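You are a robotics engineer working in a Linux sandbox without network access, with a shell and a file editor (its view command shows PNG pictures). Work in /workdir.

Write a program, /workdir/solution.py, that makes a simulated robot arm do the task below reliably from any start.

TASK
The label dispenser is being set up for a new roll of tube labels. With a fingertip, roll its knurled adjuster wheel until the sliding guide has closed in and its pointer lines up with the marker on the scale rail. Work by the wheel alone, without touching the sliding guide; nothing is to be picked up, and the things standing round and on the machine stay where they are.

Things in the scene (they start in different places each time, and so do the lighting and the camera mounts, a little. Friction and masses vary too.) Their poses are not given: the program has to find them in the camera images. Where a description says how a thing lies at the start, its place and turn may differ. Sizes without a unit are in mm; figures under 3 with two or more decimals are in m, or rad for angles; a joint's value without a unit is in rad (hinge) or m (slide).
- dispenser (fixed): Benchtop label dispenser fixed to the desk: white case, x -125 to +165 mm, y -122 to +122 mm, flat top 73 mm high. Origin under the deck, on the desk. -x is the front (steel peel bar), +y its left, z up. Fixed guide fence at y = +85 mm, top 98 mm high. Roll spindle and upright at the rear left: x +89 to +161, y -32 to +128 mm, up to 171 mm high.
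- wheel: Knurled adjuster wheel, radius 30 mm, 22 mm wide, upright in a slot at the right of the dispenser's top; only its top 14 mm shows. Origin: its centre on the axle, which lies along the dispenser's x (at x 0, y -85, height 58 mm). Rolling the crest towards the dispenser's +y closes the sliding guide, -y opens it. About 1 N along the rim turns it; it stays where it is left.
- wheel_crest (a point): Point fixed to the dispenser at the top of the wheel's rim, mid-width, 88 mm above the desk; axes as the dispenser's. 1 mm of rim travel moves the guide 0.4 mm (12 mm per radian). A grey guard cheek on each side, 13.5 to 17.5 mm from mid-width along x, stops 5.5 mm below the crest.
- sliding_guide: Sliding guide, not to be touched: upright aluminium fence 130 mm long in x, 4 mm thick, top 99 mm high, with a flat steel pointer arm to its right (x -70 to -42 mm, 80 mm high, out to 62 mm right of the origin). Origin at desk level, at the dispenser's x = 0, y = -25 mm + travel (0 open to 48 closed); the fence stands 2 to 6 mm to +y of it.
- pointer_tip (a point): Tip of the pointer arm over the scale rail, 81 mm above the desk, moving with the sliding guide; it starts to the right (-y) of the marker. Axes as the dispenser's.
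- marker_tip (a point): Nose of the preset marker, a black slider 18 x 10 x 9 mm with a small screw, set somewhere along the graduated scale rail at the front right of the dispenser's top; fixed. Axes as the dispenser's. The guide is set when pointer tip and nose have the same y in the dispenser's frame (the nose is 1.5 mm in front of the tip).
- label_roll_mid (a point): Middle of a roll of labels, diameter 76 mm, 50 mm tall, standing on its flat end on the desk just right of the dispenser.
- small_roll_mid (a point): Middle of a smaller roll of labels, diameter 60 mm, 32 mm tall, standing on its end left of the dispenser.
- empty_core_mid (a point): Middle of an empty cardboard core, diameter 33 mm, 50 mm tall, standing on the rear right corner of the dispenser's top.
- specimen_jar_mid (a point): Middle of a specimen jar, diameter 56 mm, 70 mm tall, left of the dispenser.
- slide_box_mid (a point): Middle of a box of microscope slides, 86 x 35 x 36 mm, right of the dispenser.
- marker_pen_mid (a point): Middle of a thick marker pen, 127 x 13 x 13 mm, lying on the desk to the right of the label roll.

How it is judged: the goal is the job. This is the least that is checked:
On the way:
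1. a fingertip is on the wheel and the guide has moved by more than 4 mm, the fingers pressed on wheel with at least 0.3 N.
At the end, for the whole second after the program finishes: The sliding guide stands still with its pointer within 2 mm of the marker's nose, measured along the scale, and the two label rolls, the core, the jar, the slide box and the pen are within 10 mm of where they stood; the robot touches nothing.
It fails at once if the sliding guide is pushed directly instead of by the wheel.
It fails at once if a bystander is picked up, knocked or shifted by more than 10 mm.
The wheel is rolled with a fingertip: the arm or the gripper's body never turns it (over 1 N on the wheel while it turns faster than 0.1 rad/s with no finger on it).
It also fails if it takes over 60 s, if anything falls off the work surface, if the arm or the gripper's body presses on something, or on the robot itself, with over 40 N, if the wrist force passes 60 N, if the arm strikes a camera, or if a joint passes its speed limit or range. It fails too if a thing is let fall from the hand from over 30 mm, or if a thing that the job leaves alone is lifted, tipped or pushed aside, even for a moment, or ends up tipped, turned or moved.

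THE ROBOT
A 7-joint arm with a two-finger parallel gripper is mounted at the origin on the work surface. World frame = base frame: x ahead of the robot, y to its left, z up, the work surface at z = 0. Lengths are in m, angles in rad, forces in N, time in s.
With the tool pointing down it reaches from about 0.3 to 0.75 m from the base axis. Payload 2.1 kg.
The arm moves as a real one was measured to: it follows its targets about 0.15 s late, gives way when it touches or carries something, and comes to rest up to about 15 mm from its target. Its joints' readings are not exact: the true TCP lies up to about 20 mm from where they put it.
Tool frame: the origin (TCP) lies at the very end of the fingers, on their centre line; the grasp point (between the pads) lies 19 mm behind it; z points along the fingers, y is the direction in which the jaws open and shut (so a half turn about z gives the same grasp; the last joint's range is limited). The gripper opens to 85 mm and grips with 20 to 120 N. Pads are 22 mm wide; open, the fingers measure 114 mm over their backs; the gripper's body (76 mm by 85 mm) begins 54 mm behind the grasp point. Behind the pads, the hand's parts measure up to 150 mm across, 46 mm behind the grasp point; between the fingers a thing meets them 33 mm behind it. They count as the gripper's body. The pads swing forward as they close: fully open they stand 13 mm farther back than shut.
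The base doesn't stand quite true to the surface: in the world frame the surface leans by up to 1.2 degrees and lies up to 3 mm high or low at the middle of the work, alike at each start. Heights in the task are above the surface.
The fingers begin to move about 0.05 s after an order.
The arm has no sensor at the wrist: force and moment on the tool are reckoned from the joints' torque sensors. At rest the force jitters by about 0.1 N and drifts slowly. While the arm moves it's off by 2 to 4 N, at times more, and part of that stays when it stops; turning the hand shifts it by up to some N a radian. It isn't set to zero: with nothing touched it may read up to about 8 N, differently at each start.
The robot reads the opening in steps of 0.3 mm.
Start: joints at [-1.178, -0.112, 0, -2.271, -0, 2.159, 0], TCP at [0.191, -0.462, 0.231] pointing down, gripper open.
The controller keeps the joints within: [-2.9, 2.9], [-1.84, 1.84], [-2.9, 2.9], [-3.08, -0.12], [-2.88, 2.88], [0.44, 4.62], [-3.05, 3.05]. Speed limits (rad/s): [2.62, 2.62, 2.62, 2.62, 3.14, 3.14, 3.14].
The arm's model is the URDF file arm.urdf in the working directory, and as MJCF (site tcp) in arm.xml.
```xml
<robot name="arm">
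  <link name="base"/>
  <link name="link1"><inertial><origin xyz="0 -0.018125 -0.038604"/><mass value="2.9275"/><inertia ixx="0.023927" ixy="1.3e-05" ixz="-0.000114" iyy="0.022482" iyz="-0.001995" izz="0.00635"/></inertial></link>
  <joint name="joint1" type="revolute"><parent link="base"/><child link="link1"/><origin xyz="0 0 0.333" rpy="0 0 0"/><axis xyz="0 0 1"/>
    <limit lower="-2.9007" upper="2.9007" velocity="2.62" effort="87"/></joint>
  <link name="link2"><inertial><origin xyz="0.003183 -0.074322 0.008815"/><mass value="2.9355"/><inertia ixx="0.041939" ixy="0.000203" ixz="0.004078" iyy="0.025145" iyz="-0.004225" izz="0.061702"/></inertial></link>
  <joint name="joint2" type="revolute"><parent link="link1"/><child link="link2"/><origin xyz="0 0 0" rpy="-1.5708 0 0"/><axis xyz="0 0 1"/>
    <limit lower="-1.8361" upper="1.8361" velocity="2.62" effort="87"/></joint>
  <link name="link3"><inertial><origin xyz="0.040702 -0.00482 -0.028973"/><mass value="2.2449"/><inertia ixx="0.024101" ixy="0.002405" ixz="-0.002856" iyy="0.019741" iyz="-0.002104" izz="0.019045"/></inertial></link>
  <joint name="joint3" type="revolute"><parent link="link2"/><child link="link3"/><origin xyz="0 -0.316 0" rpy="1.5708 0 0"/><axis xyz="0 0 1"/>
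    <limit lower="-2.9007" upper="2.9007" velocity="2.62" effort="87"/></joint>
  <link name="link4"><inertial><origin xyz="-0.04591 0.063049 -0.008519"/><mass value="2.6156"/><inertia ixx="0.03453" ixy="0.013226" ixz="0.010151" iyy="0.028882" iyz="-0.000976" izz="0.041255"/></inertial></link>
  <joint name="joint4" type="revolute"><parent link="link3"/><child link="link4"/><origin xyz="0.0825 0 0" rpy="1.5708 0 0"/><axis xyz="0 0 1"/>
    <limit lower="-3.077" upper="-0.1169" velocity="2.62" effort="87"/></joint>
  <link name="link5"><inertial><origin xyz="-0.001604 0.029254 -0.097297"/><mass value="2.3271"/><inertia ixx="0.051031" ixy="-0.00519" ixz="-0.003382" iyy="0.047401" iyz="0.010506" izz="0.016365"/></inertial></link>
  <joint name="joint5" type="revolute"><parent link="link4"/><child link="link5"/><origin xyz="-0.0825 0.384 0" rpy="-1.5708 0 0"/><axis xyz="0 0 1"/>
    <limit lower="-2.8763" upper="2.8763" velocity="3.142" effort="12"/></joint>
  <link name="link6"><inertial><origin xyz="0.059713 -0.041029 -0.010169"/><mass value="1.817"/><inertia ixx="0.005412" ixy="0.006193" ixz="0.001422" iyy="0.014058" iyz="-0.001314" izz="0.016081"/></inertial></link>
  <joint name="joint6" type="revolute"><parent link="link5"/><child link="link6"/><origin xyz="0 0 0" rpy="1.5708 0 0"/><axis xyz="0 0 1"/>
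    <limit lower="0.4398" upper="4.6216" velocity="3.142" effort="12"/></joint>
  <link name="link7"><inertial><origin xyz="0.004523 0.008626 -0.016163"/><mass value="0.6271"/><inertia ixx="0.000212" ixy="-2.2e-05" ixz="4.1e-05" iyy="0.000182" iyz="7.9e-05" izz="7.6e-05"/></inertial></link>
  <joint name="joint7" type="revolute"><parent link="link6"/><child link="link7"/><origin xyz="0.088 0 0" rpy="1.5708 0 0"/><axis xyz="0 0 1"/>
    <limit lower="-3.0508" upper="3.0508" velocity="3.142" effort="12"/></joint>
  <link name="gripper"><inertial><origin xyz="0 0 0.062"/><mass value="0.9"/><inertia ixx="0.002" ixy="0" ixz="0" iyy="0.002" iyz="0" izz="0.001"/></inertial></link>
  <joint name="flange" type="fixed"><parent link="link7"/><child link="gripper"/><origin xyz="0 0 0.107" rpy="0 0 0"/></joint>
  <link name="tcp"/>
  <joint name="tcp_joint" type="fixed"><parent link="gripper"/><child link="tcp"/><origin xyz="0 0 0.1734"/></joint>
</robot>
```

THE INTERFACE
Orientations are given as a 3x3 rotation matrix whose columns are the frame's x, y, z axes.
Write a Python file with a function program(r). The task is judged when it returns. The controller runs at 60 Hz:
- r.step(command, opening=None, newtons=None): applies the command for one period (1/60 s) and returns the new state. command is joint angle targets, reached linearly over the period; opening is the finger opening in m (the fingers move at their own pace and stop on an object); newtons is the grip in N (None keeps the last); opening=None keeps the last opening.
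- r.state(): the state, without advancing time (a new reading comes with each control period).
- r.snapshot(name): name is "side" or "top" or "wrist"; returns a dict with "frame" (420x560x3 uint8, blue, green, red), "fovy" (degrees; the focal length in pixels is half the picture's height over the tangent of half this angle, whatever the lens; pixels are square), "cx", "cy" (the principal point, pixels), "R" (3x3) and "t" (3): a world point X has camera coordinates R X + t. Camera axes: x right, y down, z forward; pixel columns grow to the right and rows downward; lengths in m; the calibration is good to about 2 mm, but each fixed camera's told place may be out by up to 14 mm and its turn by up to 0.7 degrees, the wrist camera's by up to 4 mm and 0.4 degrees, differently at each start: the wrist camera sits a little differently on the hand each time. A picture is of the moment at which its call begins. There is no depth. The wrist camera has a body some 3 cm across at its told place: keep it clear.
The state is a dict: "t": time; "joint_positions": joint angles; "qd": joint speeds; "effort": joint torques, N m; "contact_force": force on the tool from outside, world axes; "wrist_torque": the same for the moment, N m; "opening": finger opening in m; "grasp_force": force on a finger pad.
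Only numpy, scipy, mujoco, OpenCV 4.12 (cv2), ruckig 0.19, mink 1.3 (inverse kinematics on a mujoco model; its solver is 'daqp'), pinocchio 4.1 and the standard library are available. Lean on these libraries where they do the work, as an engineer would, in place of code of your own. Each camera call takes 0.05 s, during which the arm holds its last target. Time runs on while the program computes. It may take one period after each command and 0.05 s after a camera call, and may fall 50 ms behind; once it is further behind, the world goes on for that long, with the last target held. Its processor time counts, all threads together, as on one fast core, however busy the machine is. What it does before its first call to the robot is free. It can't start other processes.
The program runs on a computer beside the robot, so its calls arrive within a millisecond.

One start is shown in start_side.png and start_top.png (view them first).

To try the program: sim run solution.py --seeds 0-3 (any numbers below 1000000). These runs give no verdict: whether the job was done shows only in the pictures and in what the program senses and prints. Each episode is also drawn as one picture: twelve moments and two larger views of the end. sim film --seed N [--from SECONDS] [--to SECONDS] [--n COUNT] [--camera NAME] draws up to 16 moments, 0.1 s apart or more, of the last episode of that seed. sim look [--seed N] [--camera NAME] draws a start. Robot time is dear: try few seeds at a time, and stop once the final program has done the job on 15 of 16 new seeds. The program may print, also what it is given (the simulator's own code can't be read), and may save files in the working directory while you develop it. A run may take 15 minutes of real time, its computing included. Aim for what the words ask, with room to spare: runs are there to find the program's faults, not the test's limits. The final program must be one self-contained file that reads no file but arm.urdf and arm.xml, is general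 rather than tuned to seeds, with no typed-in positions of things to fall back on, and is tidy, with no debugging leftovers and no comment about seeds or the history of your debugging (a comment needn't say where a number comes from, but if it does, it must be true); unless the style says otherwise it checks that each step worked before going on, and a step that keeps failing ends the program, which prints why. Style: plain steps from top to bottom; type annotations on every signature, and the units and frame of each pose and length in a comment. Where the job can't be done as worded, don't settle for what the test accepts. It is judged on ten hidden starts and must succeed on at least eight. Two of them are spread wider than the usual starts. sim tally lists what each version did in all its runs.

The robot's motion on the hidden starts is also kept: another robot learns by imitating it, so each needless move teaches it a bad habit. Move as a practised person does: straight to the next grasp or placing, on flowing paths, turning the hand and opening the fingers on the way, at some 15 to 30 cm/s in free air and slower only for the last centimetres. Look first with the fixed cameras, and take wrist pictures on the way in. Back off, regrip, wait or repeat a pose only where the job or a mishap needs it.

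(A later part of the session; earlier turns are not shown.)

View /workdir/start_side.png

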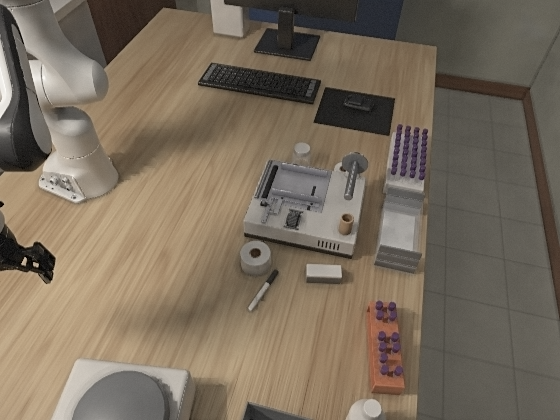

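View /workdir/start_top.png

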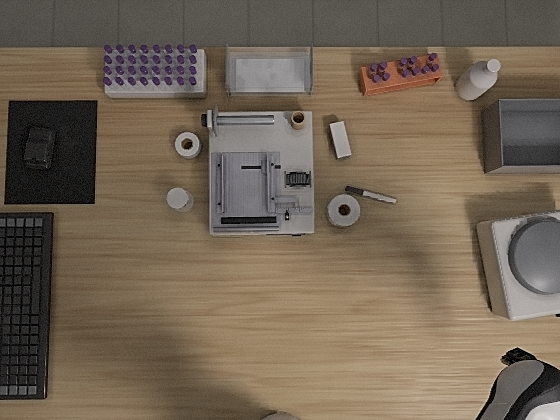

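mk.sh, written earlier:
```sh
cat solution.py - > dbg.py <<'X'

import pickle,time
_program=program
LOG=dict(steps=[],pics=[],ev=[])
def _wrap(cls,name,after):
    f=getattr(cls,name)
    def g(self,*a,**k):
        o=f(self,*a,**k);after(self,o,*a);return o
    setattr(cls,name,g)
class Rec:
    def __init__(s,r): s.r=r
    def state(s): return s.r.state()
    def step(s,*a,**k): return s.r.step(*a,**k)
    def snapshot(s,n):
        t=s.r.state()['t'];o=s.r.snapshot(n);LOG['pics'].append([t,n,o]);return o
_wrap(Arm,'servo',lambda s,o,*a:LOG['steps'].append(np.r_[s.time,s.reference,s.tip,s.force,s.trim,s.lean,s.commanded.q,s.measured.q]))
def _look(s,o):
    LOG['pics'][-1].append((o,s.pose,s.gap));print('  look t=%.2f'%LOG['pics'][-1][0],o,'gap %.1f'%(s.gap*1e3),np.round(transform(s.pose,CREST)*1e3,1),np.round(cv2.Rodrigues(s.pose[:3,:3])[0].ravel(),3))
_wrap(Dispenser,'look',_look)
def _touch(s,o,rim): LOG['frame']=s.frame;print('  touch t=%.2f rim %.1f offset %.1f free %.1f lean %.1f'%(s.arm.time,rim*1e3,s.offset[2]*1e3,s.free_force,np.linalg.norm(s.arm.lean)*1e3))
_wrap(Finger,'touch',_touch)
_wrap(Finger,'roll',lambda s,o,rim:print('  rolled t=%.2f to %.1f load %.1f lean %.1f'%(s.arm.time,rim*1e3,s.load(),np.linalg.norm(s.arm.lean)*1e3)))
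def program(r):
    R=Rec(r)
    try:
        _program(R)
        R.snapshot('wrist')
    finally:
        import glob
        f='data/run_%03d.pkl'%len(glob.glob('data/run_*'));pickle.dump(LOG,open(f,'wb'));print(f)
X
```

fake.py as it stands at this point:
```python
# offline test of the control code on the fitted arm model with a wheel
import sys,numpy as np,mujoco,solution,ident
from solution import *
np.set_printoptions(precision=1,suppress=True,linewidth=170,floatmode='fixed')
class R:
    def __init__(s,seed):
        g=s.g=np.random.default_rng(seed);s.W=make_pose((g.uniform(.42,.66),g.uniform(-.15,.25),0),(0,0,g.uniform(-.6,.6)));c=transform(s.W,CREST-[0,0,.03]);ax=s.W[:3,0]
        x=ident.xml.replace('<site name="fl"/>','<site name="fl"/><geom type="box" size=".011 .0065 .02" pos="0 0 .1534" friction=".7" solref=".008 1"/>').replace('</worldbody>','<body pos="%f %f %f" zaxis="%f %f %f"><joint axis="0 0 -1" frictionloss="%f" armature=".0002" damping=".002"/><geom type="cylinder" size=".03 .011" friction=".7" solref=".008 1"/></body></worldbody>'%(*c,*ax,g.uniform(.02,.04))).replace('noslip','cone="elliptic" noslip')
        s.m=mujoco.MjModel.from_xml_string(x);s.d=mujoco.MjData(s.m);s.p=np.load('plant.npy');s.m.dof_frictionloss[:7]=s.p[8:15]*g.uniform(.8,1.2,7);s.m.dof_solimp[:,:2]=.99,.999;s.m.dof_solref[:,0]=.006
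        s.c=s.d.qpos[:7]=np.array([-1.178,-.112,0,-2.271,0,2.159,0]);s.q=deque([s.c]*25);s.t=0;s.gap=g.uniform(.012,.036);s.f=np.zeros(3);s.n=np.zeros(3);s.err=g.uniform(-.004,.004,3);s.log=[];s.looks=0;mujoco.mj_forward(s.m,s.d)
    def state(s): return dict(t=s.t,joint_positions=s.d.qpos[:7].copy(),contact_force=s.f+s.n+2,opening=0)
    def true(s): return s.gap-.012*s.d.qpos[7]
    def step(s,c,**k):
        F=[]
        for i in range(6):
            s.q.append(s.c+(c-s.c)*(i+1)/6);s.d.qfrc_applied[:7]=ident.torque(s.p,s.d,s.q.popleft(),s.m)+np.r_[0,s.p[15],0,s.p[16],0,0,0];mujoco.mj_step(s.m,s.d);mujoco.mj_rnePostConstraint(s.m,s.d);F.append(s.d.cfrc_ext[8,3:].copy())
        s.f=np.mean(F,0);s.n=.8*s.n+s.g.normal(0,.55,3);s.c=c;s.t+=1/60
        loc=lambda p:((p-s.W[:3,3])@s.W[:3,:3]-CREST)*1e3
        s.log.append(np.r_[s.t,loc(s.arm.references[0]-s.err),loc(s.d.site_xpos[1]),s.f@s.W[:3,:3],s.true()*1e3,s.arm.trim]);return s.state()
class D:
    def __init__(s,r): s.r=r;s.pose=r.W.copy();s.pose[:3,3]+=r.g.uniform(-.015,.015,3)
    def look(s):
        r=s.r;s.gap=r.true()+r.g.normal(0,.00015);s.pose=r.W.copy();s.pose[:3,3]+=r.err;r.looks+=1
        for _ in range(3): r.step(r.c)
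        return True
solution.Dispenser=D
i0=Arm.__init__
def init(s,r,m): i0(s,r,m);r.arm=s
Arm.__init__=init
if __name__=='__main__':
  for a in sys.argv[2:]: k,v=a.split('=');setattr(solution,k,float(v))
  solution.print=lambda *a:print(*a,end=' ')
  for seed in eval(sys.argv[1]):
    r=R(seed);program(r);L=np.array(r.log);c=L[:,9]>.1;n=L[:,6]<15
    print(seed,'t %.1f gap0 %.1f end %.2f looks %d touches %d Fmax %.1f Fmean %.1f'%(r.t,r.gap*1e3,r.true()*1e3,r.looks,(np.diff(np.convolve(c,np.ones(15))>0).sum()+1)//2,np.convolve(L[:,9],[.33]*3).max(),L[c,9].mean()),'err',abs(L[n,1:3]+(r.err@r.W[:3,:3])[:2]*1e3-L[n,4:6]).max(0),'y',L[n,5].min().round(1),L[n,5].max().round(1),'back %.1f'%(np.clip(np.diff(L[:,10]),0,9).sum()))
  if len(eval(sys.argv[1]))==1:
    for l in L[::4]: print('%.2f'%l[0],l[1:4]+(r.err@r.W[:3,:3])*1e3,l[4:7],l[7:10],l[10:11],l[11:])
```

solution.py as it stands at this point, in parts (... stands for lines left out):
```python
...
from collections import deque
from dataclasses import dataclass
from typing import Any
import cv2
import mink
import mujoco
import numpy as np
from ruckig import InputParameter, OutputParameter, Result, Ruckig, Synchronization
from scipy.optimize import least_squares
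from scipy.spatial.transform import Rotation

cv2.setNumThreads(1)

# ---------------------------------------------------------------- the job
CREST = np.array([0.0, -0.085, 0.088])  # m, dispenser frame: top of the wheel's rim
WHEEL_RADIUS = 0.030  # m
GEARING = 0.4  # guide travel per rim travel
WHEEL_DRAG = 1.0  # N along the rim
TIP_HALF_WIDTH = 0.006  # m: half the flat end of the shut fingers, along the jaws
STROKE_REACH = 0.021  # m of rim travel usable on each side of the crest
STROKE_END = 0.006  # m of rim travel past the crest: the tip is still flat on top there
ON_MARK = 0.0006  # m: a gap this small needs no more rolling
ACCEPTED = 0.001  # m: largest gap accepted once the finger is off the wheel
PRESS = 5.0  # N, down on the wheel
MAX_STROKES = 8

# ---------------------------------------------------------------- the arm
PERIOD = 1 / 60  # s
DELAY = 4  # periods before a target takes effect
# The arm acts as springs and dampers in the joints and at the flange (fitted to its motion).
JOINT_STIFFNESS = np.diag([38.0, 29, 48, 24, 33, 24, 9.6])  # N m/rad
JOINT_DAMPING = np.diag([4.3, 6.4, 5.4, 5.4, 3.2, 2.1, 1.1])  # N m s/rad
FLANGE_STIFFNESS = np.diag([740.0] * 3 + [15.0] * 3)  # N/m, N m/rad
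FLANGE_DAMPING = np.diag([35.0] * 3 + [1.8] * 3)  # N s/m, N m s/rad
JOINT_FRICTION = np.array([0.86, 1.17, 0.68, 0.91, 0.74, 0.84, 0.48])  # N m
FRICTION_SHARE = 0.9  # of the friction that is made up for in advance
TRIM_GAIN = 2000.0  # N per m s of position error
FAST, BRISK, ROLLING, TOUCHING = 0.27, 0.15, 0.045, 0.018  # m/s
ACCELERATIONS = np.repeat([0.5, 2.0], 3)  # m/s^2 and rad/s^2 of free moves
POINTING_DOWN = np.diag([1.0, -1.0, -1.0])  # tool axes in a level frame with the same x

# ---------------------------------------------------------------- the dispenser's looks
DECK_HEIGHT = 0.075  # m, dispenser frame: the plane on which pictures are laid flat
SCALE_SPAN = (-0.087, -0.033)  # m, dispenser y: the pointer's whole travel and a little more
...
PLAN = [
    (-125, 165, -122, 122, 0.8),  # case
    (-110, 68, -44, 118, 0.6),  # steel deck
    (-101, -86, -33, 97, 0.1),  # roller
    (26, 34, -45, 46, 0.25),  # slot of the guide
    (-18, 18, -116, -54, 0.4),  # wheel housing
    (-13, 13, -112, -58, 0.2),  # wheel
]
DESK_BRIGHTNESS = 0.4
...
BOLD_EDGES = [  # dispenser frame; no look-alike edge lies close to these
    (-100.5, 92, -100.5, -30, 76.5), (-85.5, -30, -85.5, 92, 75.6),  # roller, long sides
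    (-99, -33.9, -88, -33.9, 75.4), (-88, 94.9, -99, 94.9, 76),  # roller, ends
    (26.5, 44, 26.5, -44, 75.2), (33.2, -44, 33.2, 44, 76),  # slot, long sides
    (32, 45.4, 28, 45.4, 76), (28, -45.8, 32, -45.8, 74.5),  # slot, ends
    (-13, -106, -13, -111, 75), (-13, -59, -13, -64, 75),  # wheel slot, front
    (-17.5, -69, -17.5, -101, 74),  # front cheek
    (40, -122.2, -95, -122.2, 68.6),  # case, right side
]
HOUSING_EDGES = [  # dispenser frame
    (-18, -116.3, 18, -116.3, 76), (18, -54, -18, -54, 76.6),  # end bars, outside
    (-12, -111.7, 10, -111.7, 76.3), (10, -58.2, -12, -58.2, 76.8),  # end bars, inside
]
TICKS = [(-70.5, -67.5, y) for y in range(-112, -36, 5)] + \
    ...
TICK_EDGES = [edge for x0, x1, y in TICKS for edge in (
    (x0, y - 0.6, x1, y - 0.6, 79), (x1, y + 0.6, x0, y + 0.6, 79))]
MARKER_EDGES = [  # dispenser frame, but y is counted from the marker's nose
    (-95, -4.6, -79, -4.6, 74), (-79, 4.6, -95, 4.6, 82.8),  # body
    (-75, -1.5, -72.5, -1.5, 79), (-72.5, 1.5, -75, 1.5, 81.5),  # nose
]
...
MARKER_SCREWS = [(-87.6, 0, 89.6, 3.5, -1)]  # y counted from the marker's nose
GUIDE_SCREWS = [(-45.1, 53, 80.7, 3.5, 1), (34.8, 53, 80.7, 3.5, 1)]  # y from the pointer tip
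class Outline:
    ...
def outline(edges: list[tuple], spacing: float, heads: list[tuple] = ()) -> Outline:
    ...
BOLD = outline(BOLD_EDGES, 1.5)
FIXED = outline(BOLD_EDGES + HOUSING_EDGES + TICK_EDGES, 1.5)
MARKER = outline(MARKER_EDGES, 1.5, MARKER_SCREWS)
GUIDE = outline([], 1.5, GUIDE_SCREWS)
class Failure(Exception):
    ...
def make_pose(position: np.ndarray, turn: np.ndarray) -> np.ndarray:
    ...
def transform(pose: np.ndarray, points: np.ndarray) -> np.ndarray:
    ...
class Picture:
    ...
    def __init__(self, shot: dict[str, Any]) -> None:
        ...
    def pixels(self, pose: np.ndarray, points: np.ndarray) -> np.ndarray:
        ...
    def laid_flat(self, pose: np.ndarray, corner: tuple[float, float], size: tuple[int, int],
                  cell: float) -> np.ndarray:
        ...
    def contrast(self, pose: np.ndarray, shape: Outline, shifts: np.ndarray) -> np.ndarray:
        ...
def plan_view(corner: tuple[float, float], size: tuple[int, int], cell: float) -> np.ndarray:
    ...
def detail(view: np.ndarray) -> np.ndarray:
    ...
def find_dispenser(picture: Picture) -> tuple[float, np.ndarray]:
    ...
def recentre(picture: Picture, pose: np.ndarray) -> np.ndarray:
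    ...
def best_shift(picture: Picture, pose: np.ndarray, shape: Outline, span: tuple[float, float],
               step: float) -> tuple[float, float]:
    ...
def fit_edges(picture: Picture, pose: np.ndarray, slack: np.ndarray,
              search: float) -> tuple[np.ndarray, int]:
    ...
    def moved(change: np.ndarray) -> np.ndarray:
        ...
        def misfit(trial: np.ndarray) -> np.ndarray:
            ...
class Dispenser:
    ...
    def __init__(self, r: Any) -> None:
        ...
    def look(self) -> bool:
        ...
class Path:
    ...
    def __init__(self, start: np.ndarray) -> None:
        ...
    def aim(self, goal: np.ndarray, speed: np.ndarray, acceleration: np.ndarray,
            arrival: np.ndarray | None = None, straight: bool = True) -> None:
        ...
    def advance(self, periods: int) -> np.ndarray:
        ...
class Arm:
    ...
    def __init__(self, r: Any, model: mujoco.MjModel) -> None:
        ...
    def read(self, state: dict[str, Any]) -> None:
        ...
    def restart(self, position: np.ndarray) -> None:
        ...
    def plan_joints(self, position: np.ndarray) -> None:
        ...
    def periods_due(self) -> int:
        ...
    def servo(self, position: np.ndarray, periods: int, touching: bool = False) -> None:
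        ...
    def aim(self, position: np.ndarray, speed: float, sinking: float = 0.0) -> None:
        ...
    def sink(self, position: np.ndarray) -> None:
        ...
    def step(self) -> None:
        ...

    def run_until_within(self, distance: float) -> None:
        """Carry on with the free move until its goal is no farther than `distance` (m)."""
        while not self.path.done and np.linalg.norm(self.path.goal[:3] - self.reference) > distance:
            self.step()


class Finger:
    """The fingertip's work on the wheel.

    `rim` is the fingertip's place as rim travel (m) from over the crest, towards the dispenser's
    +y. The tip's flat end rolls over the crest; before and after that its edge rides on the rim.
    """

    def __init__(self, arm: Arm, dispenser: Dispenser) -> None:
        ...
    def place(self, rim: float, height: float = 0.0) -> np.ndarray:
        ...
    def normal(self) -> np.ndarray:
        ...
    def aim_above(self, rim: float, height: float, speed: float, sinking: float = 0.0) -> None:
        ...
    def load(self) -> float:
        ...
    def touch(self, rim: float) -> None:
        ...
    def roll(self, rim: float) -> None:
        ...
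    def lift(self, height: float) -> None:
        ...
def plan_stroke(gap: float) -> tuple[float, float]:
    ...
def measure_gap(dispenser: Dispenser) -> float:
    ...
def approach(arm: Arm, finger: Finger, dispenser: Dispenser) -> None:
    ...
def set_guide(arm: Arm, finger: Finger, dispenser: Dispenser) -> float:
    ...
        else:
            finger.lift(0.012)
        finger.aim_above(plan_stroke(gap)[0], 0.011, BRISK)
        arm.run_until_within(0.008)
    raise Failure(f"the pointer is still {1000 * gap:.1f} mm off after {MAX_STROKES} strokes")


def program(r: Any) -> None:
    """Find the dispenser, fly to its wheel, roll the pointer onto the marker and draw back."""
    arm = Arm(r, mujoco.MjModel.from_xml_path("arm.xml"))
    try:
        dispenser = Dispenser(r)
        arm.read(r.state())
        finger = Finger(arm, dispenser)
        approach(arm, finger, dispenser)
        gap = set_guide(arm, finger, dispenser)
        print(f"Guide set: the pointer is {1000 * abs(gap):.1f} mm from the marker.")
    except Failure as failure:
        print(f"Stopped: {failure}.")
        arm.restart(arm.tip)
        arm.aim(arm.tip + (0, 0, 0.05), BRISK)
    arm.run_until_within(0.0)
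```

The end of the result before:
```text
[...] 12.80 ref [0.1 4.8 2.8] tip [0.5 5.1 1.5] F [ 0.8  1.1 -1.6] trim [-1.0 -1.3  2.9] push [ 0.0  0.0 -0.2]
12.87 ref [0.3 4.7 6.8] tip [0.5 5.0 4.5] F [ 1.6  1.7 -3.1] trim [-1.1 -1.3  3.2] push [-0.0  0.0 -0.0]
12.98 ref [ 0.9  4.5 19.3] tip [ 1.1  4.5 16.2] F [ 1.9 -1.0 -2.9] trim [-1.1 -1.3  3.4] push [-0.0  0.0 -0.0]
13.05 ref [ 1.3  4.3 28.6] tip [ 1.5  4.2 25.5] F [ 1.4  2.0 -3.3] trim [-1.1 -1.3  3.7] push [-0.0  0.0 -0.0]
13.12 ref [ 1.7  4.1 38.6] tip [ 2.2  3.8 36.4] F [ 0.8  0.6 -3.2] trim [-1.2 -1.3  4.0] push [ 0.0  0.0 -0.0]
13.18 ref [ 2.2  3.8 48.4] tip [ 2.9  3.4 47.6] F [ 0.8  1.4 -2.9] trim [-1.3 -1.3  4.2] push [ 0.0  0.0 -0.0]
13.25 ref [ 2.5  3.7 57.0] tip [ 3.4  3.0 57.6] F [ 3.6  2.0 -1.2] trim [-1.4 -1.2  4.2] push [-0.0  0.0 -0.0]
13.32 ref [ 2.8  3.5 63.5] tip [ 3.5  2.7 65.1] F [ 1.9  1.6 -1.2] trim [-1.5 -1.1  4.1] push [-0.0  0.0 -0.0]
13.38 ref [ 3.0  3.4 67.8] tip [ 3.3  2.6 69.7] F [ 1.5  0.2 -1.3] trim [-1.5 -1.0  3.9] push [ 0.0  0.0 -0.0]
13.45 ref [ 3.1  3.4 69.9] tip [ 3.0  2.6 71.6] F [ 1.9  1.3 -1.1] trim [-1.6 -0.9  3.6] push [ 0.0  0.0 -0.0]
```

```bash
cd /workdir; cat > prof.py <<'E'
import sys,pickle,numpy as np,glob,cv2
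from scipy.optimize import least_squares
np.set_printoptions(precision=1,suppress=True,linewidth=170,floatmode='fixed')
I=[]
for f in sorted(glob.glob('data/run_*'))[int(sys.argv[1]):]:
    L=pickle.load(open(f,'rb'));S=np.array(L['steps']);P=[p for p in L['pics'] if len(p)>3];W=P[-2][3][1];R=W[:3,:3]
    c=np.linalg.norm(S[:,13:16],axis=1)>.003;c&=S[:,0]<P[-2][0]
    T=((S[c,4:7]-W[:3,3])@R-[0,-.085,.088])*1e3
    def res(p):
        d=np.clip(abs(T[:,1]-p[0])-6.5,0,29);return T[:,2]-p[1]-np.sqrt(900-d*d)+30
    o=least_squares(res,[0,0],loss='soft_l1',f_scale=.2);print(f,'centre y,z',o.x,'x',T[:,0].mean().round(1),'rms %.2f'%o.fun.std(),T[:,1].min().round(),T[:,1].max().round())
    a=P[0][2]['frame'][250:350,280:380];a=cv2.resize((255*(a/255.)**.7).astype(np.uint8),None,fx=4,fy=4,interpolation=cv2.INTER_CUBIC);cv2.drawMarker(a,(int((317.9-280+.5)*4),int((269.4-250+.5)*4)),(0,0,255))
    b=cv2.resize(P[-2][2]['frame'][220:320,270:370],None,fx=4,fy=4,interpolation=cv2.INTER_CUBIC)
    I.append(cv2.vconcat([a,b]))
cv2.imwrite('z.png',cv2.hconcat(I[:5]))
E
python prof.py 1
```

View /workdir/z.png

```text
data/run_001.pkl centre y,z [-0.4  1.4] x 1.6 rms 0.15 -20.0 18.0
data/run_002.pkl centre y,z [0.7 4.5] x 1.1 rms 0.12 -22.0 14.0
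data/run_003.pkl centre y,z [-0.1 -0.1] x 2.0 rms 0.11 -22.0 7.0
data/run_004.pkl centre y,z [3.7 0.5] x 1.3 rms 0.13 -23.0 14.0
```

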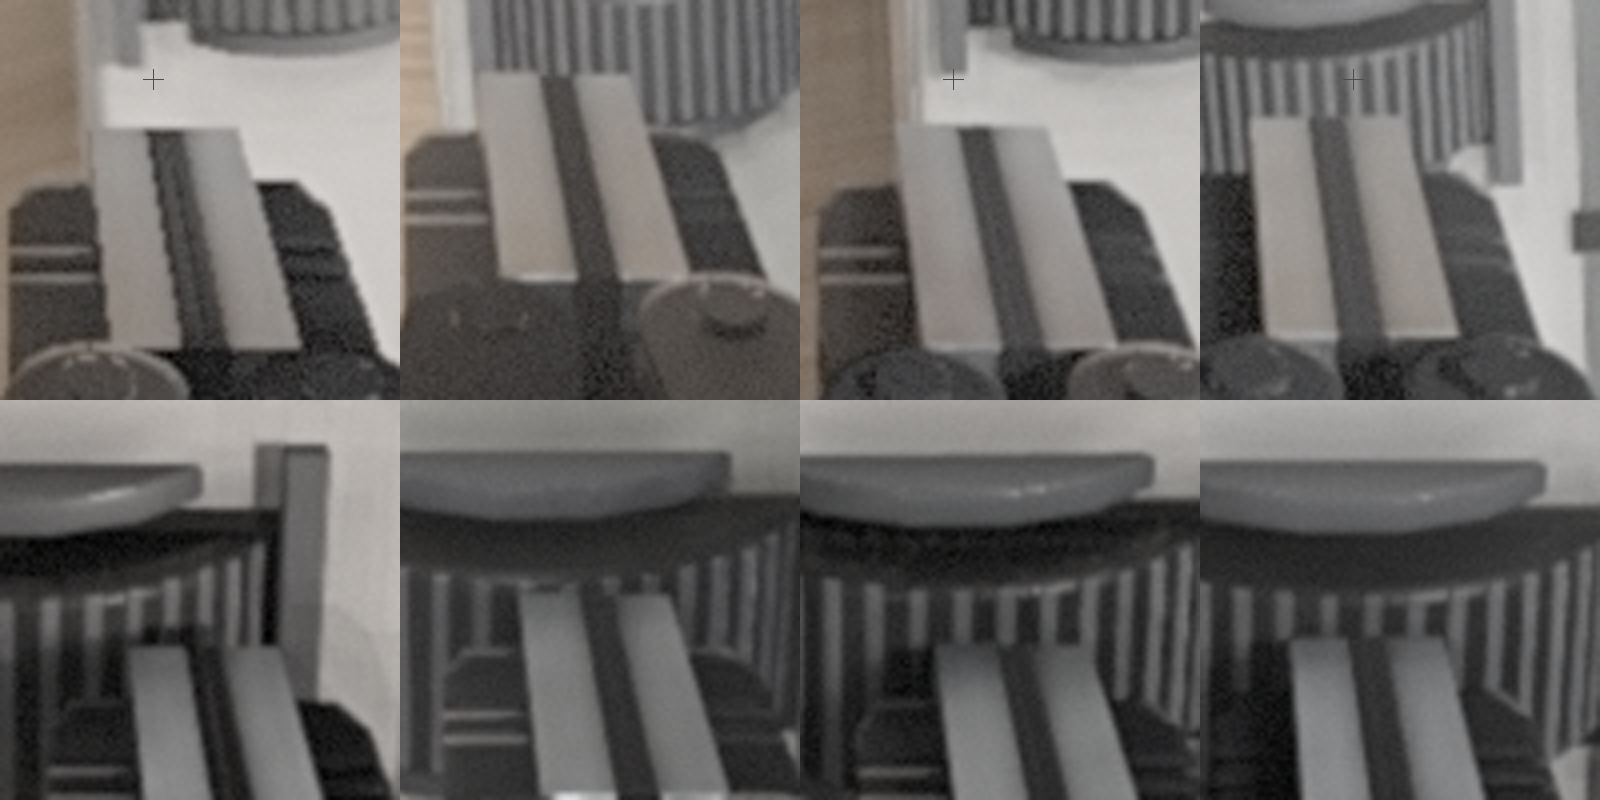

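```bash
cd /workdir; python - <<'E'
s=open('solution.py').read()
def rep(a,b):
    global s
    assert s.count(a)==1,a
    s=s.replace(a,b)
a=s.index('class Finger');b=s.index('def program')
s=s[:a]+'''class Finger:
    """The fingertip's work on the wheel.

    `rim` is the fingertip's place as rim travel (m) from over the crest, towards the dispenser's
    +y. The tip's flat end rolls over the crest; before and after that its edge rides on the rim.
    """

    def __init__(self, arm: Arm, dispenser: Dispenser) -> None:
        self.arm, self.dispenser = arm, dispenser
        self.rise = 0.0  # m by which the wheel was felt higher than it was seen
        self.felt = False
        self.free_force = 0.0  # N, world z: the reading with nothing touched
        self.press = PRESS

    def place(self, rim: float, height: float = 0.0) -> np.ndarray:
        """World position (m) of the TCP on the wheel at `rim`, or `height` m above that."""
        angle = edge_angle(rim)
        return transform(self.dispenser.pose, CREST + (
            0, rim + WHEEL_RADIUS * (np.sin(angle) - angle),
            height + self.rise + WHEEL_RADIUS * (np.cos(angle) - 1)))

    def rim_at(self, position: np.ndarray) -> float:
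        """The `rim` of a world position (m) of the TCP on the wheel."""
        y = transform(np.linalg.inv(self.dispenser.pose), position)[1] - CREST[1]
        flat = np.clip(y, -TIP_HALF_WIDTH, TIP_HALF_WIDTH)
        return flat + WHEEL_RADIUS * np.arcsin(np.clip((y - flat) / WHEEL_RADIUS, -1, 1))

    def load(self) -> float:
        """Upward force on the fingertip (N), smoothed over four periods."""
        return np.mean(list(self.arm.recent_forces)[-4:]) - self.free_force

    def aim_above(self, rim: float, height: float, speed: float, sinking: float = 0.0) -> None:
        """Start a free move to `height` m over a place on the wheel, square to the dispenser."""
        self.arm.goal_turn = Rotation.from_matrix(self.dispenser.pose[:3, :3]).as_rotvec()
        self.arm.aim(self.place(rim, height), speed, sinking)

    def touch(self, rim: float) -> None:
        """Come down on the wheel at `rim`, slowly for the last bit, until it is felt."""
        arm = self.arm
        self.aim_above(rim, 0.004 if self.felt else 0.009, BRISK, TOUCHING)
        arm.run_until_within(0.0005)
        self.free_force = np.median(arm.recent_forces)
        arm.sink(self.place(rim, -0.012))
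        while self.load() < 2.5 or np.ptp(arm.recent_heights) > 0.0007:  # until loaded and stopped
            if arm.path.done:
                raise Failure("the fingertip did not meet the wheel")
            arm.step()
        self.rise += arm.tip[2] - self.place(self.rim_at(arm.tip))[2]
        self.felt = True
        arm.restart(arm.tip)

    def roll(self, end: float) -> None:
        """Roll the wheel, pressing on it, until the joints show the fingertip at rim `end`."""
        arm, axes = self.arm, self.dispenser.pose[:3, :3]
        rim = self.rim_at(arm.tip)
        direction, shift = np.sign(end - rim), arm.tip - self.place(rim)
        arm.restart(arm.tip)
        speed, press, settling, deadline = 0.0, self.press, DELAY + 2, arm.time + 4.0
        while settling:
            if self.load() > 25 or arm.time > deadline:
                raise Failure("the fingertip is stuck on the wheel")
            under_way = rim - self.rim_at(arm.references[0])  # ordered, but not yet in effect
            left = direction * (end - self.rim_at(arm.tip) - under_way)
            if left <= 0 or settling < DELAY + 2:
                speed, settling = 0.0, settling - 1
            else:
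                speed = min(speed + 0.25 * PERIOD, ROLLING, CREEP + 4.0 * left)
            rim += direction * speed * PERIOD
            press = np.clip(press + 2.5 * PERIOD * max(self.press - self.load(), -1.5), 3, 15)
            angle = edge_angle(rim)
            arm.push = -press * axes @ (0, np.sin(angle), np.cos(angle))
            arm.servo(self.place(rim) + shift, 1, touching=True)

    def lift(self, height: float) -> None:
        """Start rising straight up by `height` m; returns once the fingertip is off the wheel."""
        arm = self.arm
        clear, deadline = arm.tip[2] + 0.003, arm.time + 2.0
        arm.restart(arm.tip)
        arm.aim(arm.tip + (0, 0, height), BRISK)
        while arm.tip[2] < clear:
            if arm.time > deadline:
                raise Failure("the fingertip did not come off the wheel")
            arm.step()


# ---------------------------------------------------------------- the steps
def plan_stroke(gap: float) -> tuple[float, float]:
    """Start and end (m of rim travel from the crest) of the next stroke for a gap (m).

    The work is shared among the fewest strokes, the last being a little shorter to leave it room.
    """
    needed = abs(gap) / GEARING
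    strokes = np.ceil(needed / (2 * STROKE_REACH))
    length = needed if strokes <= 1 else min(needed / strokes + 0.004, 2 * STROKE_REACH)
    start = max(-STROKE_REACH, -length / 2 - 0.002)
    return np.sign(gap) * start, np.sign(gap) * (start + length)


def measure_gap(dispenser: Dispenser) -> float:
    """The gap (m) from the pointer to the marker, from the wrist camera."""
    for _ in range(4):
        if dispenser.look():
            return dispenser.gap
    raise Failure("the wrist camera cannot read the pointer and the marker")


def approach(arm: Arm, finger: Finger, dispenser: Dispenser) -> None:
    """Fly to the wheel, shutting the fingers and taking two wrist pictures on the way in."""
    finger.aim_above(-0.01, 0.11, FAST)
    arm.run_until_within(0.03)
    if not dispenser.look():
        arm.run_until_within(0.0)
        measure_gap(dispenser)
    if arm.opening > 0.005:
        raise Failure("the fingers did not shut")
    finger.aim_above(plan_stroke(dispenser.gap)[0], 0.009, BRISK, TOUCHING)
    arm.run_until_within(0.022)
    dispenser.look()


def stroke(finger: Finger, dispenser: Dispenser) -> float:
    """Land on the wheel and roll it, onto the mark if that is in reach; returns the gap (m)."""
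    start, planned_end = plan_stroke(dispenser.gap)
    finger.touch(start)
    gap = measure_gap(dispenser)
    for attempt in range(4):
        rim = finger.rim_at(finger.arm.tip)
        end = rim + gap / GEARING
        in_reach = abs(end) <= STROKE_LIMIT
        if abs(gap) <= ON_MARK or (attempt > 0 and not in_reach):
            break
        end = end if in_reach else planned_end
        finger.roll(end)
        before, gap = gap, measure_gap(dispenser)
        if abs(before - gap) < 0.5 * GEARING * abs(end - rim) - 0.001:  # the fingertip slipped
            finger.press = min(finger.press + 2.0, 11.0)
    return gap


def set_guide(arm: Arm, finger: Finger, dispenser: Dispenser) -> float:
    """Stroke the wheel until the pointer is on the marker; returns the gap that is left (m)."""
    for _ in range(MAX_STROKES):
        if abs(stroke(finger, dispenser)) > ACCEPTED:
            finger.lift(0.012)
        else:
            finger.lift(0.07)
            if abs(measure_gap(dispenser)) <= ACCEPTED:
                return dispenser.gap
        finger.aim_above(plan_stroke(dispenser.gap)[0], 0.010, BRISK)
        arm.run_until_within(0.008)
    raise Failure(f"the pointer is still {1000 * dispenser.gap:.1f} mm off after all strokes")


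'''+s[b:]
rep('class Finger:','''def edge_angle(rim: float) -> float:
    """Angle (rad) from the crest at which the fingertip meets the wheel, at `rim` m of travel."""
    return (rim - np.clip(rim, -TIP_HALF_WIDTH, TIP_HALF_WIDTH)) / WHEEL_RADIUS


class Finger:''')
rep("WHEEL_DRAG = 1.0  # N along the rim\nTIP_HALF_WIDTH = 0.006","TIP_HALF_WIDTH = 0.0065")
rep('''STROKE_REACH = 0.021  # m of rim travel usable on each side of the crest
STROKE_END = 0.006  # m of rim travel past the crest: the tip is still flat on top there
''','''STROKE_REACH = 0.020  # m of rim travel planned at most on each side of the crest
STROKE_LIMIT = 0.023  # m of rim travel past the crest up to which a stroke may be drawn out
''')
rep("FAST, BRISK, ROLLING, TOUCHING = 0.27, 0.15, 0.045, 0.018","FAST, BRISK, ROLLING, TOUCHING, CREEP = 0.27, 0.15, 0.045, 0.018, 0.006")
rep("FRICTION_SHARE = 0.9","FRICTION_SHARE = 0.8")
rep("ON_MARK = 0.0006","ON_MARK = 0.0007")
open('solution.py','w').write(s)
E
sed -i "s/LOG\['frame'\]=s.frame/LOG['frame']=s.dispenser.pose/; s/s.offset\[2\]/s.rise/" mk.sh
sed -i "s/g.uniform(.8,1.2,7)/g.uniform(.7,1.2,7)*g.uniform(.75,1.15)/" fake.py
python fake.py 'range(24)'
```

```text
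Guide set: the pointer is 0.3 mm from the marker. 0 t 11.1 gap0 32.6 end 0.26 looks 9 touches 3 Fmax 10.8 Fmean 5.2 err [1.0 3.5] y -17.9 12.8 back 0.3
Guide set: the pointer is 0.1 mm from the marker. 1 t 9.1 gap0 19.9 end 0.11 looks 7 touches 2 Fmax 10.0 Fmean 5.2 err [1.0 4.7] y -16.8 11.8 back 0.0
Guide set: the pointer is 0.2 mm from the marker. 2 t 8.8 gap0 22.4 end 0.08 looks 7 touches 2 Fmax 6.5 Fmean 5.4 err [0.9 2.6] y -19.7 12.9 back 0.6
Guide set: the pointer is 0.2 mm from the marker. 3 t 8.8 gap0 22.3 end 0.26 looks 7 touches 2 Fmax 7.8 Fmean 5.5 err [1.2 3.6] y -17.0 15.9 back 0.4
Guide set: the pointer is 0.0 mm from the marker. 4 t 9.3 gap0 22.3 end 0.23 looks 7 touches 2 Fmax 5.7 Fmean 4.5 err [1.5 3.4] y -16.1 15.7 back 0.3
Guide set: the pointer is 0.1 mm from the marker. 5 t 9.5 gap0 22.4 end -0.02 looks 7 touches 2 Fmax 8.1 Fmean 3.7 err [2.8 2.9] y -14.7 17.2 back 0.1
Guide set: the pointer is 0.1 mm from the marker. 6 t 7.2 gap0 12.2 end -0.28 looks 6 touches 1 Fmax 9.2 Fmean 4.2 err [1.4 2.0] y -15.4 24.2 back 0.0
Guide set: the pointer is 0.3 mm from the marker. 7 t 9.2 gap0 18.1 end 0.16 looks 7 touches 2 Fmax 7.1 Fmean 5.4 err [1.0 3.3] y -15.2 11.4 back 0.2
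Guide set: the pointer is 0.3 mm from the marker. 8 t 9.1 gap0 16.4 end 0.40 looks 7 touches 2 Fmax 9.6 Fmean 4.8 err [0.9 4.5] y -12.0 11.9 back 0.0
Guide set: the pointer is 0.3 mm from the marker. 9 t 6.3 gap0 12.1 end 0.16 looks 5 touches 1 Fmax 6.6 Fmean 5.1 err [0.5 3.3] y -13.7 16.4 back 0.1
Guide set: the pointer is 0.1 mm from the marker. 10 t 9.3 gap0 25.8 end 0.15 looks 7 touches 2 Fmax 6.4 Fmean 4.8 err [1.7 3.0] y -18.5 17.5 back 0.3
Guide set: the pointer is 0.1 mm from the marker. 11 t 9.7 gap0 27.9 end 0.15 looks 8 touches 2 Fmax 13.0 Fmean 7.3 err [3.0 6.0] y -23.0 16.1 back 1.4
Guide set: the pointer is 0.2 mm from the marker. 12 t 6.8 gap0 14.6 end -0.06 looks 5 touches 1 Fmax 8.5 Fmean 5.8 err [1.1 3.1] y -21.1 16.3 back 0.1
Guide set: the pointer is 0.0 mm from the marker. 13 t 6.9 gap0 14.0 end -0.01 looks 5 touches 1 Fmax 6.5 Fmean 4.4 err [4.9 2.4] y -16.8 17.9 back 0.1
Guide set: the pointer is 0.1 mm from the marker. 14 t 9.5 gap0 27.5 end -0.05 looks 7 touches 2 Fmax 7.2 Fmean 5.3 err [0.8 4.5] y -21.9 17.0 back 0.6
Guide set: the pointer is 0.2 mm from the marker. 15 t 9.8 gap0 25.3 end -0.14 looks 7 touches 2 Fmax 12.4 Fmean 6.3 err [ 3.1 11.0] y -23.4 12.9 back 0.6
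Guide set: the pointer is 0.8 mm from the marker. 16 t 6.5 gap0 15.7 end 0.68 looks 5 touches 1 Fmax 8.3 Fmean 4.3 err [1.0 4.7] y -15.8 23.2 back 0.0
Guide set: the pointer is 0.2 mm from the marker. 17 t 6.2 gap0 14.0 end 0.15 looks 5 touches 1 Fmax 5.0 Fmean 3.8 err [1.0 3.9] y -16.9 18.2 back 0.3
Guide set: the pointer is 0.3 mm from the marker. 18 t 12.0 gap0 33.8 end 0.13 looks 9 touches 3 Fmax 13.6 Fmean 4.8 err [1.2 5.4] y -13.7 18.1 back 0.0
Guide set: the pointer is 0.4 mm from the marker. 19 t 9.4 gap0 21.8 end 0.20 looks 7 touches 2 Fmax 11.4 Fmean 4.5 err [1.8 3.1] y -15.6 16.1 back 0.0
Guide set: the pointer is 0.3 mm from the marker. 20 t 8.5 gap0 19.2 end 0.08 looks 7 touches 2 Fmax 10.9 Fmean 5.4 err [1.5 4.6] y -21.2 7.2 back 0.1
Guide set: the pointer is 0.5 mm from the marker. 21 t 12.1 gap0 35.8 end 0.25 looks 9 touches 3 Fmax 7.4 Fmean 4.7 err [3.7 2.4] y -15.7 18.2 back 0.2
Guide set: the pointer is 0.3 mm from the marker. 22 t 8.7 gap0 23.5 end 0.11 looks 7 touches 2 Fmax 11.5 Fmean 5.8 err [1.3 3.2] y -21.8 11.7 back 0.1
Guide set: the pointer is 0.5 mm from the marker. 23 t 6.6 gap0 13.5 end 0.21 looks 5 touches 1 Fmax 6.9 Fmean 5.5 err [0.5 4.5] y -20.2 13.4 back 0.3
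```

```bash
cd /workdir; python fake.py [15] | tail -n +48 | head -85
```

```text
3.08 [ -3.6 -19.4  84.7] [ -6.5 -19.0  86.0] [0.0 0.0 0.0] [25.3] [-1.1  0.9  2.5]
3.15 [ -2.8 -19.8  75.0] [ -5.7 -18.8  76.0] [0.0 0.0 0.0] [25.3] [-0.8  0.8  2.4]
3.22 [ -2.0 -20.1  65.3] [ -4.6 -18.6  66.0] [0.0 0.0 0.0] [25.3] [-0.6  0.5  2.3]
3.28 [ -1.2 -20.4  55.6] [ -3.3 -18.8  56.0] [0.0 0.0 0.0] [25.3] [-0.3  0.3  2.3]
3.35 [ -0.3 -20.8  46.0] [ -2.0 -19.2  46.1] [0.0 0.0 0.0] [25.3] [-0.1  0.0  2.3]
3.42 [  0.3 -21.0  38.7] [ -0.5 -19.8  36.5] [0.0 0.0 0.0] [25.3] [ 0.0 -0.2  2.3]
3.48 [  1.3 -21.4  27.3] [  0.8 -20.4  27.2] [0.0 0.0 0.0] [25.3] [ 0.1 -0.2  2.3]
3.55 [  1.8 -21.6  19.6] [  2.0 -20.9  19.8] [0.0 0.0 0.0] [25.3] [ 0.1 -0.4  2.4]
3.62 [  2.3 -21.8  14.3] [  2.6 -21.0  14.4] [0.0 0.0 0.0] [25.3] [ 0.0 -0.4  2.4]
3.68 [  2.7 -22.0  11.2] [  3.0 -21.0  11.2] [0.0 0.0 0.0] [25.3] [-0.1 -0.5  2.4]
3.75 [  3.1 -22.1  10.1] [  3.0 -21.0  10.0] [0.0 0.0 0.0] [25.3] [-0.1 -0.7  2.4]
3.82 [  3.5 -22.3  10.2] [  3.1 -21.2  10.1] [0.0 0.0 0.0] [25.3] [-0.1 -0.8  2.4]
3.88 [  3.9 -22.4  10.3] [  3.3 -21.6  10.1] [0.0 0.0 0.0] [25.3] [-0.1 -0.9  2.5]
3.95 [  4.2 -22.6   9.4] [  3.2 -22.1   9.5] [0.0 0.0 0.0] [25.3] [ 0.0 -1.1  2.5]
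4.02 [  4.2 -22.6   8.2] [  3.4 -22.2   8.5] [0.0 0.0 0.0] [25.3] [ 0.1 -1.1  2.5]
4.08 [  4.2 -22.6   7.0] [  3.7 -22.2   7.5] [0.0 0.0 0.0] [25.3] [ 0.2 -1.2  2.4]
4.15 [  4.2 -22.6   5.8] [  3.9 -22.1   6.3] [0.0 0.0 0.0] [25.3] [ 0.2 -1.3  2.3]
4.22 [  4.2 -22.6   4.6] [  4.1 -22.1   5.1] [0.0 0.0 0.0] [25.3] [ 0.3 -1.3  2.3]
4.28 [  4.2 -22.6   3.4] [  4.2 -22.2   3.8] [0.0 0.0 0.0] [25.3] [ 0.3 -1.4  2.2]
4.35 [  4.2 -22.6   2.2] [  4.3 -22.3   2.5] [0.0 0.0 0.0] [25.3] [ 0.2 -1.4  2.2]
4.42 [  4.2 -22.6   1.0] [  4.4 -22.3   1.1] [0.0 0.0 0.0] [25.3] [ 0.2 -1.5  2.2]
4.48 [  4.2 -22.6  -0.2] [  4.4 -22.4  -0.1] [0.0 0.0 0.0] [25.3] [ 0.2 -1.5  2.2]
4.55 [  4.2 -22.6  -1.4] [  4.5 -22.4  -1.4] [0.0 0.0 0.0] [25.3] [ 0.1 -1.5  2.2]
4.62 [  4.2 -22.6  -2.6] [  4.5 -22.4  -2.6] [0.0 0.0 0.0] [25.3] [ 0.1 -1.5  2.2]
4.68 [  4.2 -22.6  -3.8] [  4.5 -22.5  -3.8] [0.0 0.0 0.0] [25.3] [ 0.1 -1.5  2.2]
4.75 [  4.2 -22.6  -5.0] [  4.5 -22.7  -4.8] [-1.1 -0.7  2.4] [25.5] [ 0.0 -1.5  2.2]
4.82 [  4.5 -23.0  -4.9] [  4.5 -23.1  -5.0] [-0.9 -0.8  2.5] [25.6] [-0.0 -1.5  2.2]
4.88 [  4.5 -23.0  -4.9] [  4.5 -23.4  -5.2] [-0.9 -1.1  2.9] [25.7] [-0.0 -1.5  2.2]
4.95 [  4.5 -22.6  -4.7] [  4.5 -23.4  -5.2] [ 0.2 -2.8  3.6] [25.8] [-0.0 -1.5  2.2]
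5.02 [  4.5 -21.2  -4.1] [  4.5 -23.4  -5.2] [-0.7 -4.7  5.7] [25.8] [-0.0 -1.5  2.2]
5.08 [  4.5 -18.8  -3.2] [  4.5 -23.3  -5.1] [-2.6 -6.7  8.7] [25.7] [-0.0 -1.5  2.2]
5.15 [  4.5 -15.9  -2.4] [  4.5 -22.8  -4.8] [-3.0 -7.3  9.8] [25.5] [-0.0 -1.5  2.2]
5.22 [  4.5 -12.9  -2.0] [  4.5 -22.0  -4.3] [-3.5 -7.7 11.0] [25.1] [-0.0 -1.5  2.2]
5.28 [ 4.5 -9.9 -1.8] [  4.5 -20.5  -3.4] [-4.3 -7.6 12.3] [24.4] [-0.0 -1.5  2.2]
5.35 [ 4.5 -6.9 -1.8] [  4.6 -17.9  -2.2] [-4.5 -6.3 12.5] [23.2] [-0.0 -1.5  2.2]
5.42 [ 4.5 -3.9 -1.8] [  4.6 -13.9  -0.9] [-3.9 -3.9 10.6] [21.5] [-0.0 -1.5  2.2]
5.48 [ 4.5 -0.9 -1.8] [ 4.6 -8.4 -0.0] [ 0.6 -1.3  4.8] [19.3] [-0.0 -1.5  2.2]
5.55 [ 4.5  2.1 -1.8] [ 4.6 -2.7  0.0] [-0.4 -0.7  5.7] [17.0] [-0.0 -1.5  2.2]
5.62 [ 4.5  5.1 -1.8] [ 4.6  2.3 -0.0] [-1.1 -0.8  7.9] [15.0] [-0.0 -1.5  2.2]
5.68 [ 4.5  8.0 -2.1] [ 4.5  5.9 -0.0] [-1.6 -0.7  8.7] [13.6] [-0.0 -1.5  2.2]
5.75 [ 4.5 10.0 -2.5] [ 4.5  7.6 -0.0] [-1.5 -0.4  8.0] [13.0] [-0.0 -1.5  2.2]
5.82 [ 4.5 11.5 -2.9] [ 4.5  8.0 -0.0] [-1.6 -0.3  7.8] [12.8] [-0.0 -1.5  2.2]
5.88 [ 4.5 12.7 -3.3] [ 4.5  8.4 -0.1] [-1.5 -0.3  7.7] [12.7] [-0.0 -1.5  2.2]
5.95 [ 4.5 13.9 -3.7] [ 4.5  9.2 -0.1] [-1.3 -0.1  7.5] [12.3] [-0.0 -1.5  2.2]
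6.02 [ 4.5 15.0 -4.1] [ 4.5 10.4 -0.2] [-1.1  0.1  7.3] [11.9] [-0.0 -1.5  2.2]
6.08 [ 4.5 15.9 -4.5] [ 4.5 11.6 -0.4] [-0.8  0.4  6.9] [11.4] [-0.0 -1.5  2.2]
6.15 [ 4.5 16.4 -4.8] [ 4.5 12.6 -0.6] [-0.4  0.6  6.7] [11.0] [-0.0 -1.5  2.2]
6.22 [ 4.5 16.7 -4.9] [ 4.5 12.9 -0.7] [-0.4  1.2  5.8] [10.9] [-0.0 -1.5  2.2]
6.28 [ 4.5 12.9 -0.7] [ 4.5 12.9 -0.7] [0.0 0.9 5.4] [10.9] [-0.0 -1.5  2.2]
6.35 [ 4.5 12.9 -0.5] [ 4.5 12.9 -0.7] [-0.5  1.1  4.8] [10.9] [-0.0 -1.5  2.2]
6.42 [ 4.5 12.9  0.9] [ 4.7 12.8 -0.3] [0.0 0.0 0.0] [10.9] [-0.0 -1.5  2.3]
6.48 [ 4.5 12.9  3.8] [ 5.7 12.7  1.9] [0.0 0.0 0.0] [10.9] [-0.1 -1.5  2.5]
6.55 [ 4.5 12.9  7.3] [ 6.5 12.8  5.3] [0.0 0.0 0.0] [10.9] [-0.3 -1.4  2.7]
6.62 [ 4.5 12.8 10.0] [ 6.7 12.8  8.7] [0.0 0.0 0.0] [10.9] [-0.5 -1.3  2.9]
6.68 [ 4.0 11.7 11.1] [ 6.7 12.1 10.7] [0.0 0.0 0.0] [10.9] [-0.8 -1.3  3.0]
6.75 [ 3.8  8.7 10.8] [ 6.3  9.1 10.8] [0.0 0.0 0.0] [10.9] [-1.1 -1.3  3.1]
6.82 [ 3.9  3.6 10.1] [ 5.8  3.6 10.1] [0.0 0.0 0.0] [10.9] [-1.3 -1.2  3.1]
6.88 [ 4.3 -2.7  9.5] [ 5.4 -3.3  9.3] [0.0 0.0 0.0] [10.9] [-1.5 -1.1  3.1]
6.95 [ 4.7 -9.0  8.8] [  5.1 -10.3   8.6] [0.0 0.0 0.0] [10.9] [-1.6 -1.0  3.1]
7.02 [  5.0 -14.3   8.1] [  4.6 -16.0   8.0] [0.0 0.0 0.0] [10.9] [-1.6 -0.7  3.1]
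7.08 [  5.1 -17.4   6.8] [  4.0 -19.2   7.0] [0.0 0.0 0.0] [10.9] [-1.4 -0.5  3.2]
7.15 [  4.8 -18.6   4.6] [  2.8 -20.1   5.0] [0.0 0.0 0.0] [10.9] [-1.2 -0.3  3.1]
7.22 [  4.4 -18.8   2.3] [  2.2 -20.2   2.9] [0.0 0.0 0.0] [10.9] [-0.9 -0.2  3.1]
7.28 [  4.2 -18.8   0.9] [  2.2 -20.2   1.5] [0.0 0.0 0.0] [10.9] [-0.7 -0.0  3.0]
7.35 [  4.2 -18.8  -0.3] [  2.5 -20.1   0.5] [0.0 0.0 0.0] [10.9] [-0.4  0.1  2.9]
7.42 [  4.2 -18.8  -1.5] [  2.9 -20.0  -0.6] [0.0 0.0 0.0] [10.9] [-0.2  0.2  2.8]
7.48 [  4.2 -18.8  -2.7] [  3.3 -19.8  -1.8] [0.0 0.0 0.0] [10.9] [0.0 0.3 2.7]
7.55 [  4.2 -18.8  -3.9] [  3.6 -19.7  -3.1] [-1.4 -2.7  6.1] [10.9] [0.1 0.4 2.6]
7.62 [  3.6 -19.9  -3.2] [  3.6 -19.9  -3.2] [-3.8 -3.4  7.4] [11.0] [0.2 0.5 2.5]
7.68 [  3.6 -19.9  -3.2] [  3.6 -20.0  -3.2] [-2.8 -2.9  6.4] [11.0] [0.2 0.5 2.5]
7.75 [  3.6 -19.6  -3.0] [  3.6 -20.0  -3.2] [-0.7 -3.8  6.0] [11.0] [0.2 0.5 2.5]
7.82 [  3.6 -18.1  -2.6] [  3.6 -19.8  -3.1] [-2.6 -4.6  7.7] [10.9] [0.2 0.5 2.5]
7.88 [  3.6 -15.6  -1.9] [  3.6 -18.8  -2.6] [-3.6 -5.2  9.3] [10.4] [0.2 0.5 2.5]
7.95 [  3.6 -12.6  -1.5] [  3.7 -17.0  -1.9] [-4.3 -4.7 10.0] [9.6] [0.2 0.5 2.5]
8.02 [ 3.6 -9.6 -1.3] [  3.7 -14.3  -1.0] [-4.1 -3.5  9.2] [8.5] [0.2 0.5 2.5]
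8.08 [ 3.6 -6.6 -1.3] [  3.7 -10.7  -0.3] [-0.6 -1.6  4.5] [7.0] [0.2 0.5 2.5]
8.15 [ 3.6 -3.6 -1.3] [ 3.7 -6.5  0.0] [-0.1 -0.8  2.7] [5.4] [0.2 0.5 2.5]
8.22 [ 3.6 -0.6 -1.3] [ 3.7 -2.2  0.0] [-1.1 -0.8  5.0] [3.7] [0.2 0.5 2.5]
8.28 [ 3.6  2.2 -1.3] [3.7 1.7 0.0] [-1.1 -0.7  5.3] [2.2] [0.2 0.5 2.5]
8.35 [ 3.6  4.1 -1.3] [3.7 4.0 0.0] [-1.2 -0.7  5.3] [1.3] [0.2 0.5 2.5]
8.42 [ 3.6  5.4 -1.4] [3.7 5.0 0.0] [-1.1 -0.7  4.9] [0.9] [0.2 0.5 2.5]
8.48 [ 3.6  6.3 -1.5] [3.7 5.3 0.0] [-0.9 -0.7  4.5] [0.8] [0.2 0.5 2.5]
8.55 [ 3.6  7.2 -1.6] [3.7 5.4 0.0] [-0.9 -0.7  4.5] [0.7] [0.2 0.5 2.5]
8.62 [ 3.6  8.0 -1.7] [3.7 5.7 0.0] [-0.9 -0.7  4.6] [0.6] [0.2 0.5 2.5]
8.68 [ 3.6  8.7 -1.8] [3.7 6.3 0.0] [-0.8 -0.7  4.6] [0.4] [0.2 0.5 2.5]
```

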